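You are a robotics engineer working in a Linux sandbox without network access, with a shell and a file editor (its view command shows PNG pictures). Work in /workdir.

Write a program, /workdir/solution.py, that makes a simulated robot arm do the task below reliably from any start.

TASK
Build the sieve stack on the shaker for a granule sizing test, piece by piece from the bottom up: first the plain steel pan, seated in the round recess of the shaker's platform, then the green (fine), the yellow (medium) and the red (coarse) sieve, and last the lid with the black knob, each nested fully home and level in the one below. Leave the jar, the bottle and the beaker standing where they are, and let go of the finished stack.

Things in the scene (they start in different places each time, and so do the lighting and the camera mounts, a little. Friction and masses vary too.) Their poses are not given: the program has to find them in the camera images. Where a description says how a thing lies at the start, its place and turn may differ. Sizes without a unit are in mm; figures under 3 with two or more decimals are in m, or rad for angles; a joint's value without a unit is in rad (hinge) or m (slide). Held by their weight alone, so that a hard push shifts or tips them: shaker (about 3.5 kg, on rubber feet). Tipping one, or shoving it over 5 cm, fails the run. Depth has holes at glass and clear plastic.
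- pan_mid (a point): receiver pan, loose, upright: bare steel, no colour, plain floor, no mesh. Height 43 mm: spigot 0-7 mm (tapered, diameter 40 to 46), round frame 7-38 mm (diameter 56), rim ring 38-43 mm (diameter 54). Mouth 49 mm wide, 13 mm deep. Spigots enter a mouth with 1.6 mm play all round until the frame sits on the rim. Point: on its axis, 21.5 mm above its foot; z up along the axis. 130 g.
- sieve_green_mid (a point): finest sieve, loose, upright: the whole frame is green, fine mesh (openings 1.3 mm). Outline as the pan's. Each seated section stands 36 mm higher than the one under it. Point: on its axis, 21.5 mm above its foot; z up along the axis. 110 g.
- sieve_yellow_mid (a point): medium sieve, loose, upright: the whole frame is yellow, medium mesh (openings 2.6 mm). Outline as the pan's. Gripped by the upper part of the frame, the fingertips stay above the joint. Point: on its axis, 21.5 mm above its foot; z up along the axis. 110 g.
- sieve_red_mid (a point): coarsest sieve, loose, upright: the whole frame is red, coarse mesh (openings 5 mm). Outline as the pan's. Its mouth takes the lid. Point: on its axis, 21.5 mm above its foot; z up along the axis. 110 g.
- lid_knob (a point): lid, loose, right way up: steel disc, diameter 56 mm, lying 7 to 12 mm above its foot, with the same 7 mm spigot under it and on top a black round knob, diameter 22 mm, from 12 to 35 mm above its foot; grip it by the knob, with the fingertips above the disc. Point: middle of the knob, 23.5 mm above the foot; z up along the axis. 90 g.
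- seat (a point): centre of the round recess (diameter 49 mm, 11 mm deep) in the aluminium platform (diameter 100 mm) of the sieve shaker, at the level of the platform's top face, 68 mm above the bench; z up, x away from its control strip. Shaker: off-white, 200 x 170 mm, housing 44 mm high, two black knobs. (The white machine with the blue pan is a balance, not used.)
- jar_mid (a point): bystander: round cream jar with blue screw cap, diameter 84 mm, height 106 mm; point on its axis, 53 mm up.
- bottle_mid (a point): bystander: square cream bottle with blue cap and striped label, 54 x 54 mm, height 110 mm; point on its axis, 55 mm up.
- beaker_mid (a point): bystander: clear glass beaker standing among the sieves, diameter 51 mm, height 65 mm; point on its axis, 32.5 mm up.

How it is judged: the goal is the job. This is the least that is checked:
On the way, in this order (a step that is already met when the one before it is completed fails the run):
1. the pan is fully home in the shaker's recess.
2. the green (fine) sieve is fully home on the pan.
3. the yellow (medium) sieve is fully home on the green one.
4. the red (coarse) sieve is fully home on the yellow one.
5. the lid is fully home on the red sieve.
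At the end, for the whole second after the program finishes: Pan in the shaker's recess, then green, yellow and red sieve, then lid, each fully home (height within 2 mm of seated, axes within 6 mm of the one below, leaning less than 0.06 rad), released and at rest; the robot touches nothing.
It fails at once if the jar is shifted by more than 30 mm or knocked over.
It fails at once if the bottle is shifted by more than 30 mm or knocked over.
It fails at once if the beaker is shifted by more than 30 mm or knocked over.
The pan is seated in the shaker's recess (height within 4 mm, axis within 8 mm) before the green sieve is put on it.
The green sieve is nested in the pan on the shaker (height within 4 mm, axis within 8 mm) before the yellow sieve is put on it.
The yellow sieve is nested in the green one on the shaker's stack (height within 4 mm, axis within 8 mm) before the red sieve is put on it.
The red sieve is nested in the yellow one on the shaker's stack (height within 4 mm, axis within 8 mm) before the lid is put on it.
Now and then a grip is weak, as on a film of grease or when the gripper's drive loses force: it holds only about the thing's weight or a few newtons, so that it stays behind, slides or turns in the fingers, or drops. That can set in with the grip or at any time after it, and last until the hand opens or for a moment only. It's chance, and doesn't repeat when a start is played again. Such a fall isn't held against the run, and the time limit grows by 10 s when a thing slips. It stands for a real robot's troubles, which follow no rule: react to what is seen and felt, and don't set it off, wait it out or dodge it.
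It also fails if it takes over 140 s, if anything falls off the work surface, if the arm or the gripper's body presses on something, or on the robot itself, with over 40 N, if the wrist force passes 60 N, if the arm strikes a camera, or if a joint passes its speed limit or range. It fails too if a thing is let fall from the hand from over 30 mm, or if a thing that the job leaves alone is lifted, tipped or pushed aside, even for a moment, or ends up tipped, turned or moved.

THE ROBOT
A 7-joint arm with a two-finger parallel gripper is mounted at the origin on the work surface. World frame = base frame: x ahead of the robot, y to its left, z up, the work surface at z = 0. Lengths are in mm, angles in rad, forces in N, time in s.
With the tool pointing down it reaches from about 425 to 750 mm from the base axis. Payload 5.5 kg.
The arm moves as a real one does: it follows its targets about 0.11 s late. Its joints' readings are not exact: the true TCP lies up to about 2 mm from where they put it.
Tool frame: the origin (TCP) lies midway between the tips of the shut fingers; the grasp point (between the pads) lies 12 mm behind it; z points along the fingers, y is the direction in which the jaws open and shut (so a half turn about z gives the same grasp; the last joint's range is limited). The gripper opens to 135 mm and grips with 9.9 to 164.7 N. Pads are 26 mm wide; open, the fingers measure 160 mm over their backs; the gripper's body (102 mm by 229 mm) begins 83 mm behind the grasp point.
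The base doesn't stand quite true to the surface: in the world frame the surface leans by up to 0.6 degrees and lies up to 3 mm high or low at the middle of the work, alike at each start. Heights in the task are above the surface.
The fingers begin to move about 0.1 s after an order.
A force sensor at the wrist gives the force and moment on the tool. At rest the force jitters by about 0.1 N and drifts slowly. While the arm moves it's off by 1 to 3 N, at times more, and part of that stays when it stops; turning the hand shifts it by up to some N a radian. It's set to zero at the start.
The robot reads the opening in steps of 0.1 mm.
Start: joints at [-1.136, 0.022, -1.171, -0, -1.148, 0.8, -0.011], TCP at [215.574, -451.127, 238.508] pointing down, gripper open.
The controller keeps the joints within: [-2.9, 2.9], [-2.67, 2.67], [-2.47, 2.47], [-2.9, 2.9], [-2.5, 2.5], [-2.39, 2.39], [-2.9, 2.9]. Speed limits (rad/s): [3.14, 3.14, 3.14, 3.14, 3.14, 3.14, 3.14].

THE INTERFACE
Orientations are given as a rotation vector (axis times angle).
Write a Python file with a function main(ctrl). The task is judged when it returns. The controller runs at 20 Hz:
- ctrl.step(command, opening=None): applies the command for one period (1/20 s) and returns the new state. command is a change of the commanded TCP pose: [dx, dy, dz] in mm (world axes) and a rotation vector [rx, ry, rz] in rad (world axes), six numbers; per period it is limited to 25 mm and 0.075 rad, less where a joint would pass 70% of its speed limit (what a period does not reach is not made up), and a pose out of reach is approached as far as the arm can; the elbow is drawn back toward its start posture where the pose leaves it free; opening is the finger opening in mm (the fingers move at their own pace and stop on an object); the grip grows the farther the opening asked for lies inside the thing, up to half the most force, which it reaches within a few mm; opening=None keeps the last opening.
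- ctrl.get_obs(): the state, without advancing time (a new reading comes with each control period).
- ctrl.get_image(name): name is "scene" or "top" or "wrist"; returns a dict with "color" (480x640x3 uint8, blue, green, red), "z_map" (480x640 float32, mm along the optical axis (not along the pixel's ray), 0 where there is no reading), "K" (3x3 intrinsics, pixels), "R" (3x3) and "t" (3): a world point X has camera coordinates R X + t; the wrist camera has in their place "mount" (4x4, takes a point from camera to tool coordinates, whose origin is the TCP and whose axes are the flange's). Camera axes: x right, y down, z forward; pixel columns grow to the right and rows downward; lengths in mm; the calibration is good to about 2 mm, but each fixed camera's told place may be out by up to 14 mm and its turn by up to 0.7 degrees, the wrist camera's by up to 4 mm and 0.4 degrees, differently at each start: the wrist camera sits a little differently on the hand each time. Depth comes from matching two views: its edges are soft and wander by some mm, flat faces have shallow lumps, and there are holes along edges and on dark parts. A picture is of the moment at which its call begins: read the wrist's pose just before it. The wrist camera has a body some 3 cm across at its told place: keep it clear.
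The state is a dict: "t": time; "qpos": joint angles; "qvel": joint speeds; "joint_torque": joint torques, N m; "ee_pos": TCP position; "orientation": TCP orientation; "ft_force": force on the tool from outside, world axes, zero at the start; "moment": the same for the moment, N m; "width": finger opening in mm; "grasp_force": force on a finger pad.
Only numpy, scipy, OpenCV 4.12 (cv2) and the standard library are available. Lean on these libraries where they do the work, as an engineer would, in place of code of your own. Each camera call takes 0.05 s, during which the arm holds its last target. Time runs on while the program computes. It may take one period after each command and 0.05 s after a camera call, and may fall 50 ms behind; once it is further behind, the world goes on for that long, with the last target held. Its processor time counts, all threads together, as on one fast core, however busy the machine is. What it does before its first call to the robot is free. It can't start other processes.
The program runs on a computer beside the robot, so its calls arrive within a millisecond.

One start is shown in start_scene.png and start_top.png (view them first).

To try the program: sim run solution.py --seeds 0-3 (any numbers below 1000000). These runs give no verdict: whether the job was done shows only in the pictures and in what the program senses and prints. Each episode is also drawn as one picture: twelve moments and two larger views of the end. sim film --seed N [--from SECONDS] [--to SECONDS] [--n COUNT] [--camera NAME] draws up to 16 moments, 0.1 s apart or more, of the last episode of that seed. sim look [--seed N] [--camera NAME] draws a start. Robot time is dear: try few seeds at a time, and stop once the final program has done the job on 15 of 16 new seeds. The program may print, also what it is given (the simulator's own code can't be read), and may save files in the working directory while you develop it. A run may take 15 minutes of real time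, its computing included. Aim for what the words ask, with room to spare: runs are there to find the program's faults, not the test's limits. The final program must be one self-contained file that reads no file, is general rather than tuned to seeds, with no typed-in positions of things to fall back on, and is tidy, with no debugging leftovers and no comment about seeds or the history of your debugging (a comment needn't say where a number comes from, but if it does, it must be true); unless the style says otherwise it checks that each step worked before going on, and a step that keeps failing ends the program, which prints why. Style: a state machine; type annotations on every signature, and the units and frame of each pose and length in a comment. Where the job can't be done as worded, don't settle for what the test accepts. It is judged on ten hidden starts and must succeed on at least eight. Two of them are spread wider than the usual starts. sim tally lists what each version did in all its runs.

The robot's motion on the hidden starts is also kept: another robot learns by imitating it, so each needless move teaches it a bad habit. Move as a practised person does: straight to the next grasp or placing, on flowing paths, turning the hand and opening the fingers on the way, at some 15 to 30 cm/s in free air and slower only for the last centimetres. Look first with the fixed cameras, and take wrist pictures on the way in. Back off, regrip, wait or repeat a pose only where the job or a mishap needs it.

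View /workdir/start_scene.png

View /workdir/start_top.png

```bash
cd /workdir; ls -la; sim --help; sim run --help; sim look --help; sim film --help; nproc; python3 -V
```

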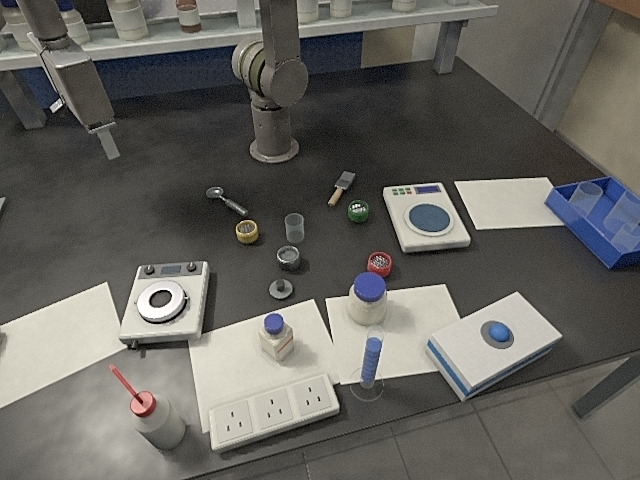

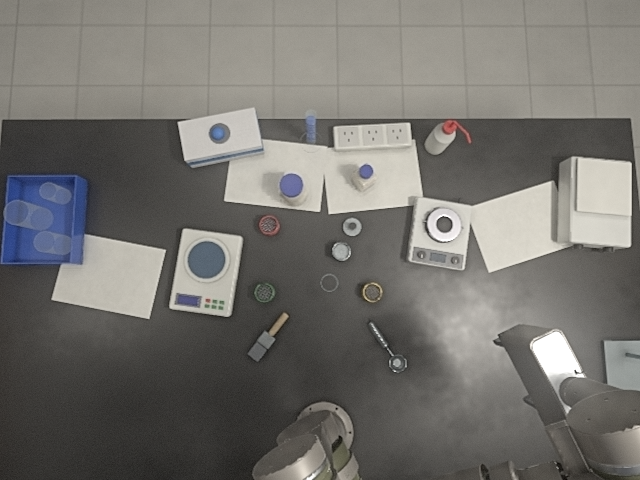

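```text
total 876
drwxr-xr-x  3 agent agent   4096 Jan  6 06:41 .
drwxr-xr-x 23 root  root    4096 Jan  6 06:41 ..
drwxr-xr-x  2 agent agent   4096 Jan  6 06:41 pics
-rw-r--r--  1 agent agent 491377 Jan  1  1970 start_scene.png
-rw-r--r--  1 agent agent 392210 Jan  1  1970 start_top.png
usage: sim [-h] {run,look,film,tally} ...

positional arguments:
  {run,look,film,tally}

options:
  -h, --help            show this help message and exit
usage: sim run [-h] [--seeds SEEDS] [--film] program

positional arguments:
  program

options:
  -h, --help     show this help message and exit
  --seeds SEEDS
  --film
usage: sim look [-h] [--seed SEED] [--camera CAMERA]

options:
  -h, --help       show this help message and exit
  --seed SEED
  --camera CAMERA
usage: sim film [-h] [--seed SEED] [--from START] [--to STOP] [--n N]
                [--camera CAMERA]

options:
  -h, --help       show this help message and exit
  --seed SEED
  --from START
  --to STOP
  --n N
  --camera CAMERA
4
Python 3.13.15
```

```bash
cd /workdir; for s in 1 2 3 4 5 6; do sim look --seed $s --camera top; done; sim look --seed 1 --camera wrist; ls pics; python3 -c "import matplotlib" ; pip list 2>/dev/null
```

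```text
picture: /workdir/pics/look_1.png
picture: /workdir/pics/look_2.png
picture: /workdir/pics/look_3.png
picture: /workdir/pics/look_4.png
picture: /workdir/pics/look_5.png
picture: /workdir/pics/look_6.png
picture: /workdir/pics/look_7.png
look_1.png
look_2.png
look_3.png
look_4.png
look_5.png
look_6.png
look_7.png
Traceback (most recent call last):
  File "<string>", line 1, in <module>
    import matplotlib
ModuleNotFoundError: No module named 'matplotlib'
```

```bash
cd /workdir; python3 -c "
import cv2,numpy as np
ims=[cv2.imread(f'pics/look_{i}.png') for i in range(1,7)]
print(ims[0].shape)
cv2.imwrite('m.png',np.vstack([np.hstack(ims[i:i+2]) for i in (0,2,4)]))"
```

View /workdir/m.png

View /workdir/pics/look_7.png

```text
(480, 640, 3)
```

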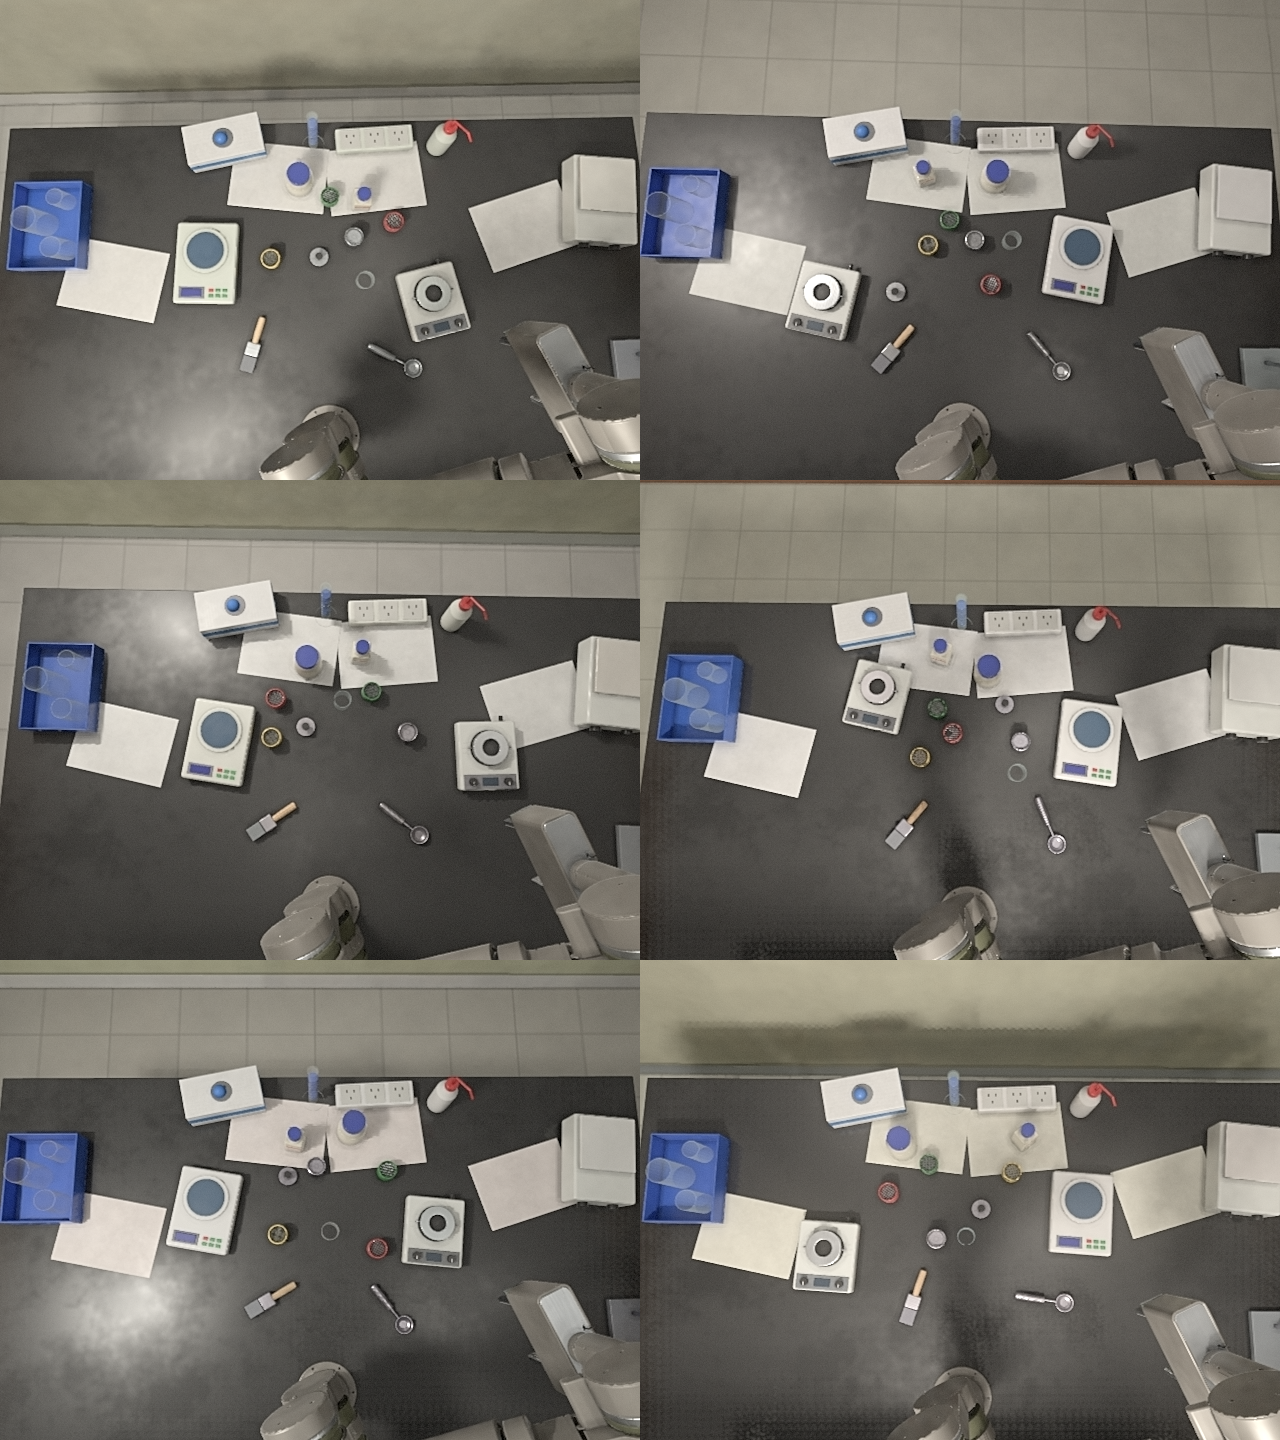

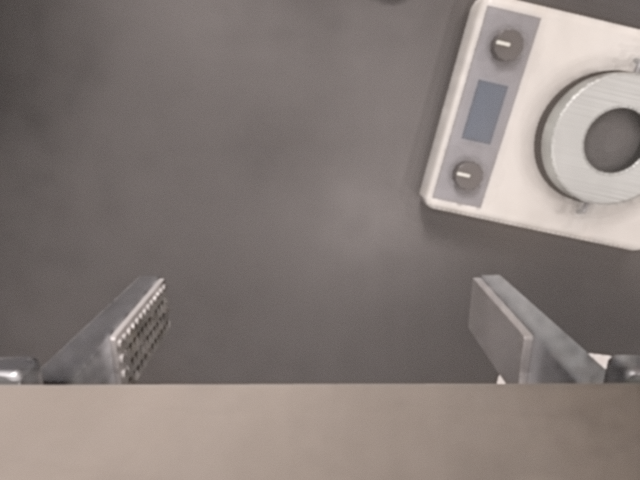

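```bash
cd /workdir; mkdir -p data; cat > grab.py <<'E'
import pickle,os,glob,numpy as np
def main(ctrl):
    o=ctrl.get_obs()
    d={'obs':o}
    for c in ('top','scene','wrist'): d[c]=ctrl.get_image(c)
    import time
    n=f'data/g_{time.time_ns()}.pkl'
    pickle.dump(d,open(n,'wb'))
    print(n)
    np.set_printoptions(precision=3,suppress=True)
    print(o['ee_pos'],o['orientation'],o['width'],d['wrist']['mount'],d['wrist']['K'])
    for c in ('top','scene'): print(d[c]['K'][0],-d[c]['R'].T@d[c]['t'])
E
time sim run grab.py --seeds 0-7; ls data; sim tally
```

```text
seed 0: ran (1.45 s)
  peaks (forces smoothed over 0.04 s; joint_speed as a share of its limit): {'wrist_N': 0.05, 'joint_speed': 0.0}
  printed:
    data/g_1799217739070680358.pkl
    [ 215.462 -450.804  237.967] [-1.675 -2.657 -0.001] 135.219 [[   0.      -0.96    -0.278   89.59 ]
     [   1.       0.      -0.001   -2.919]
     [   0.001   -0.278    0.96  -194.04 ]
     [   0.       0.       0.       1.   ]] [[467.66    0.    315.935]
     [  0.    467.66  230.261]
     [  0.      0.      1.   ]]
    [408.13    0.    319.976] [ 396.736   12.932 1217.744]
    [391.809   0.    317.681] [1169.459 -155.182  790.528]
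seed 1: ran (1.45 s)
  peaks (forces smoothed over 0.04 s; joint_speed as a share of its limit): {'wrist_N': 0.05, 'joint_speed': 0.0}
  printed:
    data/g_1799217736461798629.pkl
    [ 215.458 -450.795  237.96 ] [-1.675 -2.657 -0.001] 135.219 [[   0.      -0.96    -0.278   89.59 ]
     [   1.       0.      -0.001   -2.919]
     [   0.001   -0.278    0.96  -194.036]
     [   0.       0.       0.       1.   ]] [[467.66    0.    315.935]
     [  0.    467.66  230.261]
     [  0.      0.      1.   ]]
    [408.13    0.    319.976] [ 369.394   26.532 1232.552]
    [391.809   0.    317.681] [1175.532 -174.284  744.478]
seed 2: ran (1.45 s)
  peaks (forces smoothed over 0.04 s; joint_speed as a share of its limit): {'wrist_N': 0.05, 'joint_speed': 0.0}
  printed:
    data/g_1799217736830640812.pkl
    [ 215.463 -450.787  237.961] [-1.675 -2.657 -0.001] 135.219 [[   0.      -0.96    -0.278   89.596]
     [   1.       0.      -0.001   -2.928]
     [   0.001   -0.278    0.96  -194.026]
     [   0.       0.       0.       1.   ]] [[467.66    0.    315.935]
     [  0.    467.66  230.261]
     [  0.      0.      1.   ]]
    [408.13    0.    319.976] [ 387.893   39.669 1246.72 ]
    [391.809   0.    317.681] [1186.116 -142.591  768.293]
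seed 3: ran (1.45 s)
  peaks (forces smoothed over 0.04 s; joint_speed as a share of its limit): {'wrist_N': 0.05, 'joint_speed': 0.0}
  printed:
    data/g_1799217736233605290.pkl
    [ 215.464 -450.798  237.96 ] [-1.675 -2.657 -0.001] 135.219 [[   0.      -0.96    -0.278   89.592]
     [   1.       0.      -0.001   -2.922]
     [   0.001   -0.278    0.96  -194.038]
     [   0.       0.       0.       1.   ]] [[467.66    0.    315.935]
     [  0.    467.66  230.261]
     [  0.      0.      1.   ]]
    [408.13    0.    319.976] [ 399.988   23.369 1245.903]
    [391.809   0.    317.681] [1187.951 -156.224  770.147]
seed 4: ran (1.45 s)
  peaks (forces smoothed over 0.04 s; joint_speed as a share of its limit): {'wrist_N': 0.05, 'joint_speed': 0.0}
  printed:
    data/g_1799217741780515792.pkl
    [ 215.465 -450.795  237.961] [-1.675 -2.657 -0.001] 135.219 [[   0.      -0.96    -0.278   89.587]
     [   1.       0.      -0.001   -2.916]
     [   0.001   -0.278    0.96  -194.036]
     [   0.       0.       0.       1.   ]] [[467.66    0.    315.935]
     [  0.    467.66  230.261]
     [  0.      0.      1.   ]]
    [408.13    0.    319.976] [ 372.09    12.268 1232.442]
    [391.809   0.    317.681] [1184.693 -133.562  776.637]
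seed 5: ran (1.45 s)
  peaks (forces smoothed over 0.04 s; joint_speed as a share of its limit): {'wrist_N': 0.05, 'joint_speed': 0.0}
  printed:
    data/g_1799217742746447302.pkl
    [ 215.46  -450.801  237.964] [-1.675 -2.657 -0.001] 135.219 [[   0.      -0.96    -0.278   89.596]
     [   1.       0.      -0.001   -2.929]
     [   0.001   -0.278    0.96  -194.029]
     [   0.       0.       0.       1.   ]] [[467.66    0.    315.935]
     [  0.    467.66  230.261]
     [  0.      0.      1.   ]]
    [408.13    0.    319.976] [ 383.461   35.759 1222.407]
    [391.809   0.    317.681] [1179.539 -162.339  773.038]
seed 6: ran (1.45 s)
  peaks (forces smoothed over 0.04 s; joint_speed as a share of its limit): {'wrist_N': 0.05, 'joint_speed': 0.0}
  printed:
    data/g_1799217742581572605.pkl
    [ 215.453 -450.79   237.963] [-1.675 -2.657 -0.001] 135.219 [[   0.      -0.96    -0.278   89.59 ]
     [   1.       0.      -0.001   -2.92 ]
     [   0.001   -0.278    0.96  -194.037]
     [   0.       0.       0.       1.   ]] [[467.66    0.    315.935]
     [  0.    467.66  230.261]
     [  0.      0.      1.   ]]
    [408.13    0.    319.976] [ 407.122   11.762 1230.459]
    [391.809   0.    317.681] [1172.971 -154.247  781.918]
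seed 7: ran (1.45 s)
  peaks (forces smoothed over 0.04 s; joint_speed as a share of its limit): {'wrist_N': 0.05, 'joint_speed': 0.0}
  printed:
    data/g_1799217745214032835.pkl
    [ 215.454 -450.801  237.96 ] [-1.675 -2.657 -0.001] 135.219 [[   0.      -0.96    -0.278   89.587]
     [   1.       0.      -0.001   -2.915]
     [   0.001   -0.278    0.96  -194.036]
     [   0.       0.       0.       1.   ]] [[467.66    0.    315.935]
     [  0.    467.66  230.261]
     [  0.      0.      1.   ]]
    [408.13    0.    319.976] [ 364.124   12.87  1218.668]
    [391.809   0.    317.681] [1161.393 -165.782  746.497]
8 run
g_1799217736233605290.pkl
g_1799217736461798629.pkl
g_1799217736830640812.pkl
g_1799217739070680358.pkl
g_1799217741780515792.pkl
g_1799217742581572605.pkl
g_1799217742746447302.pkl
g_1799217745214032835.pkl
version 1, grab.py: 8 runs, on seeds 0-7; peak wrist force 0 N, highest fall 0 mm, largest shift of a thing to be left alone 0 mm
The program as it stands hasn't run.

real	0m17.833s
user	0m0.035s
sys	0m0.013s
```

```bash
cd /workdir/data; mv g_*070680358.pkl s0.pkl; mv g_*461798629.pkl s1.pkl; mv g_*830640812.pkl s2.pkl; mv g_*233605290.pkl s3.pkl; mv g_*780515792.pkl s4.pkl; mv g_*746447302.pkl s5.pkl; mv g_*581572605.pkl s6.pkl; mv g_*214032835.pkl s7.pkl; cd ..
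cat > v1.py <<'E'
import pickle,numpy as np,cv2
def cloud(im):
    K=im['K'];z=im['z_map'];v,u=np.mgrid[:480,:640]
    P=np.dstack([(u-K[0,2])/K[0,0]*z,(v-K[1,2])/K[1,1]*z,z])
    return (P-im['t'])@im['R']
rows=[]
for s in (0,1):
    d=pickle.load(open(f'data/s{s}.pkl','rb'))
    for c in ('top','scene'):
        im=d[c];P=cloud(im)
        h=cv2.applyColorMap(np.clip((P[...,2]+20)*2,0,255).astype(np.uint8),cv2.COLORMAP_TURBO);h[im['z_map']==0]=0
        sl=np.s_[150:330,170:490] if c=='top' else np.s_[180:360,110:430]
        rows.append(np.hstack([cv2.resize(x[sl],None,fx=2.5,fy=2.5,interpolation=cv2.INTER_NEAREST) for x in (im['color'],h)]))
cv2.imwrite('m.png',np.vstack(rows))
E
python3 v1.py
```

View /workdir/m.png

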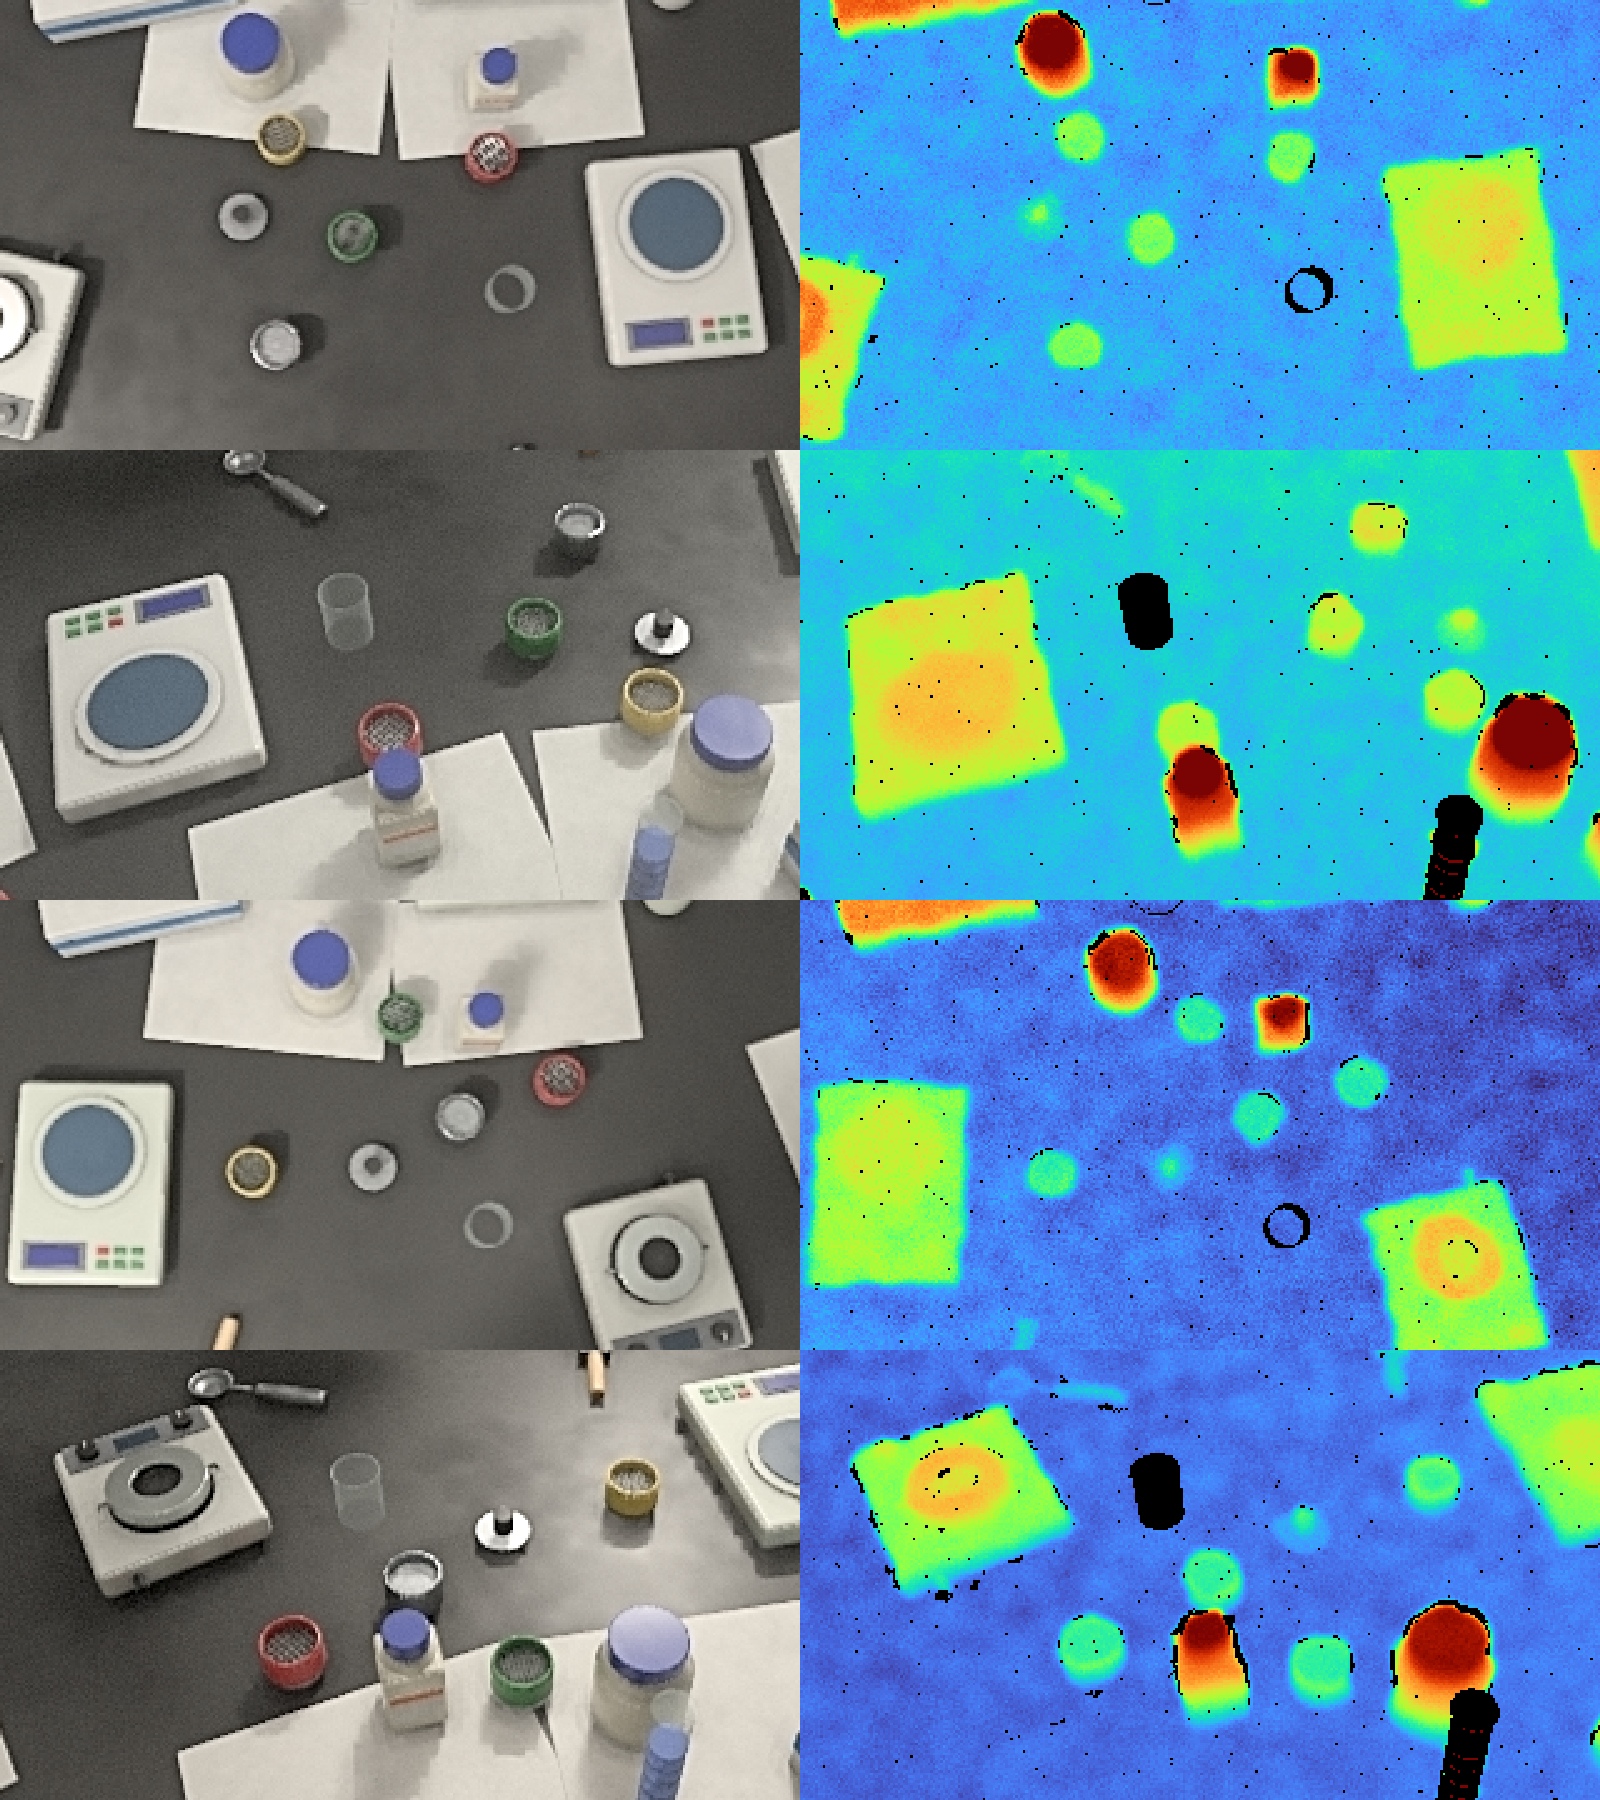

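```bash
cd /workdir; cat > survey.py <<'E'
import numpy as np, cv2
CELL=3.0
X0,X1,Y0,Y1=150.,1000.,-750.,750.
NX,NY=int((X1-X0)/CELL),int((Y1-Y0)/CELL)
GX,GY=np.meshgrid(X0+CELL*np.arange(NX),Y0+CELL*np.arange(NY),indexing='ij')
WORK=(np.hypot(GX,GY)>360)&(np.hypot(GX,GY)<830)&(GX>250)
def level(im):
    K=im['K'];z=im['z_map'];v,u=np.mgrid[:480,:640].astype(np.float32)
    R=im['R'].T.copy();c=-R@im['t']
    P=np.dstack([(u-K[0,2])/K[0,0]*z,(v-K[1,2])/K[1,1]*z,z]).astype(np.float32)
    S=P[::5,::5][z[::5,::5]>0]@R.T+c
    S=S[(S[:,0]>X0)&(S[:,0]<900)&(abs(S[:,1])<Y1)]
    A=np.c_[S[:,:2],np.ones(len(S))];pl=np.array([0,0,np.median(S[abs(S[:,2])<40,2])])
    for tol in (20,10,6,4):
        k=abs(S[:,2]-A@pl)<tol;pl=np.linalg.lstsq(A[k],S[k,2],rcond=None)[0]
    Q=cv2.Rodrigues(np.array([-pl[1],pl[0],0.]))[0]
    m=np.array([550,0,pl@[550,0,1]])
    R=Q@R;c=Q@(c-m)+[550,0,0]
    return P@R.T.astype(np.float32)+c.astype(np.float32),R,c,pl
def hmap(P,ok,col):
    p=P[ok];cl=col[ok]
    i=np.rint((p[:,0]-X0)/CELL).astype(int);j=np.rint((p[:,1]-Y0)/CELL).astype(int)
    k=(i>=0)&(i<NX)&(j>=0)&(j<NY)&(p[:,2]<215)&(p[:,2]>-20)
    H=np.full((NX,NY),-99,np.float32);np.maximum.at(H,(i[k],j[k]),p[k,2])
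    H=np.where(H<-50,cv2.dilate(H,np.ones((2,2))),H)
    return H
def misfit(H,prof,rad):
    n=int(rad/CELL);r=CELL*np.hypot(*np.mgrid[-n:n+1,-n:n+1]);T=np.interp(r,*prof).astype(np.float32);M=(r<=rad).astype(np.float32)
    V=(H>-50).astype(np.float32);Hc=np.clip(H,0,T.max()+12)*V
    f=lambda a,k:cv2.filter2D(a,-1,k,borderType=cv2.BORDER_CONSTANT)
    N=f(V,M)
    E=(f(Hc*Hc,M)-2*f(Hc,T*M)+f(V,T*T*M))/np.maximum(N,1)
    return np.where((N>0.55*M.sum())&WORK,np.sqrt(np.maximum(E,0)),99)
def minima(E,n):
    E=E.copy();out=[]
    for _ in range(n):
        k=np.unravel_index(E.argmin(),E.shape);out.append((GX[k],GY[k],round(float(E[k]),1)));cv2.circle(E,(int(k[1]),int(k[0])),15,99,-1)
    return out
if __name__=='__main__':
  import pickle,time
  ims=[]
  for s in range(8):
    d=pickle.load(open(f'data/s{s}.pkl','rb'))
    for c in('top','scene'):
        t=time.time()
        im=d[c];P,R,cc,pl=level(im);H=hmap(P,im['z_map']>0,im['color'])
        print(s,c,np.round([pl[0]*57.3,pl[1]*57.3,pl@[550,0,1]],2))
        for nm,prof,rad,n in (('sec',([0,22,27,33],[38,39,24,2]),39,6),('lid',([0,7,15,24,32],[31,29,14,10,1]),39,3),('seat',([0,20,28,46,54],[58,58,68,67,46]),69,2)):
            print('  ',nm,[tuple(map(float,m)) for m in minima(misfit(H,prof,rad),n)])
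        if s<4: ims.append(cv2.applyColorMap(np.clip((H+20)*2,0,255).astype(np.uint8),cv2.COLORMAP_TURBO)[::-1,::-1])
    print(time.time()-t)
  cv2.imwrite('m.png',np.vstack([np.hstack(ims[i:i+2]) for i in range(0,8,2)]))
E
python3 survey.py
```

View /workdir/m.png

```text
0 top [-0.38  0.1   7.72]
   sec [(552.0, 39.0, 6.9), (426.0, 126.0, 7.8), (675.0, 123.0, 8.0), (645.0, -126.0, 8.5), (579.0, 171.0, 15.5), (633.0, -402.0, 16.6)]
   lid [(582.0, 171.0, 3.6), (774.0, -237.0, 8.3), (504.0, -162.0, 8.5)]
   seat [(459.0, 453.0, 3.7), (558.0, -342.0, 11.7)]
0 scene [-0.63  0.46 15.54]
   sec [(654.0, 123.0, 10.9), (534.0, 39.0, 11.2), (408.0, 123.0, 11.7), (606.0, -129.0, 12.9), (558.0, 171.0, 14.1), (366.0, 141.0, 16.4)]
   lid [(558.0, 171.0, 4.5), (477.0, -141.0, 5.6), (306.0, 591.0, 6.3)]
   seat [(441.0, 450.0, 5.7), (546.0, -336.0, 10.4)]
0.6404843330383301
1 top [-0.42  0.57 -3.01]
   sec [(684.0, 3.0, 7.2), (498.0, 183.0, 7.4), (564.0, -66.0, 8.2), (603.0, -189.0, 8.2), (594.0, 450.0, 16.9), (504.0, 39.0, 17.2)]
   lid [(504.0, 39.0, 2.7), (306.0, 219.0, 7.1), (393.0, 684.0, 8.1)]
   seat [(390.0, -285.0, 3.8), (525.0, 375.0, 11.3)]
1 scene [-0.09  0.35 -2.07]
   sec [(699.0, -18.0, 10.4), (618.0, -207.0, 11.3), (510.0, 162.0, 11.8), (561.0, -84.0, 12.0), (513.0, 21.0, 15.3), (603.0, -102.0, 16.2)]
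   lid [(516.0, 21.0, 3.6), (453.0, -114.0, 4.7), (363.0, -105.0, 6.0)]
   seat [(402.0, -306.0, 4.6), (357.0, -309.0, 10.9)]
0.7741312980651855
2 top [ 0.04  0.14 10.76]
   sec [(633.0, 45.0, 6.4), (552.0, 111.0, 7.5), (438.0, -81.0, 7.5), (570.0, -27.0, 8.3), (411.0, 201.0, 17.4), (609.0, -432.0, 17.7)]
   lid [(411.0, 204.0, 3.1), (522.0, 516.0, 8.3), (516.0, -561.0, 8.4)]
   seat [(408.0, 402.0, 4.2), (549.0, -345.0, 10.5)]
2 scene [-0.19  0.61 -0.  ]
   sec [(423.0, -72.0, 9.7), (609.0, 54.0, 10.8), (555.0, -24.0, 10.9), (531.0, 117.0, 11.9), (687.0, 171.0, 15.7), (390.0, 210.0, 15.8)]
   lid [(393.0, 207.0, 4.1), (558.0, -129.0, 5.3), (483.0, -129.0, 5.6)]
   seat [(393.0, 408.0, 5.5), (351.0, 426.0, 10.2)]
0.5985913276672363
3 top [-0.32 -0.47  5.49]
   sec [(606.0, 168.0, 7.7), (630.0, -123.0, 7.8), (510.0, -228.0, 8.7), (486.0, 177.0, 9.0), (522.0, 75.0, 17.1), (381.0, 420.0, 17.4)]
   lid [(519.0, 78.0, 3.2), (369.0, 552.0, 8.2), (630.0, -39.0, 8.4)]
   seat [(468.0, -459.0, 4.6), (507.0, 330.0, 10.2)]
3 scene [-0.05 -0.24 -5.01]
   sec [(627.0, -111.0, 9.2), (477.0, 186.0, 11.2), (504.0, -219.0, 11.3), (600.0, 174.0, 11.7), (513.0, 87.0, 14.7), (342.0, 444.0, 16.3)]
   lid [(516.0, 84.0, 4.0), (603.0, -21.0, 5.5), (819.0, 60.0, 6.0)]
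   seat [(465.0, -453.0, 5.0), (504.0, 342.0, 11.3)]
0.7180454730987549
4 top [-0.41  0.01 -9.25]
   sec [(447.0, 153.0, 7.6), (495.0, -144.0, 7.7), (519.0, 54.0, 8.0), (591.0, 105.0, 10.8), (612.0, -102.0, 16.2), (390.0, -405.0, 17.6)]
   lid [(612.0, -105.0, 2.8), (303.0, -204.0, 6.4), (438.0, 336.0, 7.5)]
   seat [(654.0, 282.0, 4.2), (531.0, -354.0, 11.1)]
4 scene [-5.900e-01  1.000e-02  1.519e+01]
   sec [(519.0, 51.0, 11.0), (594.0, 99.0, 11.0), (444.0, 144.0, 11.1), (495.0, -153.0, 11.1), (402.0, 162.0, 15.0), (699.0, 120.0, 15.7)]
   lid [(609.0, -108.0, 4.5), (822.0, 57.0, 6.9), (282.0, -225.0, 7.1)]
   seat [(648.0, 276.0, 4.5), (534.0, -360.0, 11.2)]
0.8954102993011475
5 top [-0.23  0.01 -7.55]
   sec [(453.0, 141.0, 6.3), (639.0, -189.0, 6.4), (405.0, -150.0, 6.8), (654.0, 21.0, 8.1), (630.0, 108.0, 14.9), (444.0, 447.0, 17.6)]
   lid [(630.0, 108.0, 3.5), (477.0, 573.0, 8.0), (435.0, 705.0, 8.5)]
   seat [(471.0, -321.0, 3.5), (564.0, 351.0, 11.4)]
5 scene [-0.51 -0.29  6.17]
   sec [(405.0, -162.0, 10.2), (636.0, -198.0, 10.5), (651.0, 18.0, 11.1), (423.0, 141.0, 11.9), (627.0, 108.0, 15.8), (360.0, -159.0, 16.5)]
   lid [(462.0, -24.0, 5.5), (807.0, 78.0, 6.7), (375.0, -3.0, 6.8)]
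   seat [(477.0, -330.0, 5.0), (555.0, 339.0, 10.9)]
0.6437945365905762
6 top [-0.13 -0.53  8.07]
   sec [(669.0, 102.0, 6.5), (651.0, -144.0, 7.4), (444.0, 75.0, 7.7), (579.0, 222.0, 8.5), (537.0, -57.0, 15.2), (429.0, -417.0, 17.4)]
   lid [(537.0, -57.0, 3.2), (282.0, -225.0, 8.0), (267.0, -315.0, 8.0)]
   seat [(414.0, 393.0, 4.3), (564.0, -351.0, 11.4)]
6 scene [0.07 0.07 5.49]
   sec [(654.0, -144.0, 9.8), (585.0, 222.0, 10.6), (450.0, 81.0, 10.8), (675.0, 102.0, 11.0), (540.0, -51.0, 14.8), (408.0, 99.0, 16.8)]
   lid [(543.0, -51.0, 3.6), (774.0, 96.0, 5.0), (819.0, 66.0, 5.3)]
   seat [(420.0, 396.0, 5.5), (573.0, -348.0, 10.7)]
0.594928503036499
7 top [ 0.27 -0.08  5.87]
   sec [(408.0, -90.0, 6.4), (531.0, -27.0, 7.1), (657.0, -207.0, 7.7), (438.0, 177.0, 8.2), (519.0, 114.0, 17.0), (597.0, 438.0, 17.7)]
   lid [(519.0, 114.0, 3.3), (633.0, 135.0, 7.5), (591.0, 117.0, 8.2)]
   seat [(459.0, -258.0, 3.7), (543.0, 360.0, 11.1)]
7 scene [-0.6   0.19  9.12]
   sec [(522.0, -18.0, 10.5), (645.0, -201.0, 10.5), (405.0, -81.0, 11.4), (432.0, 186.0, 12.2), (645.0, 60.0, 14.8), (390.0, 204.0, 15.1)]
   lid [(510.0, 126.0, 3.8), (756.0, 108.0, 4.9), (603.0, 120.0, 5.4)]
   seat [(453.0, -246.0, 5.0), (408.0, -252.0, 11.1)]
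0.5948760509490967
```

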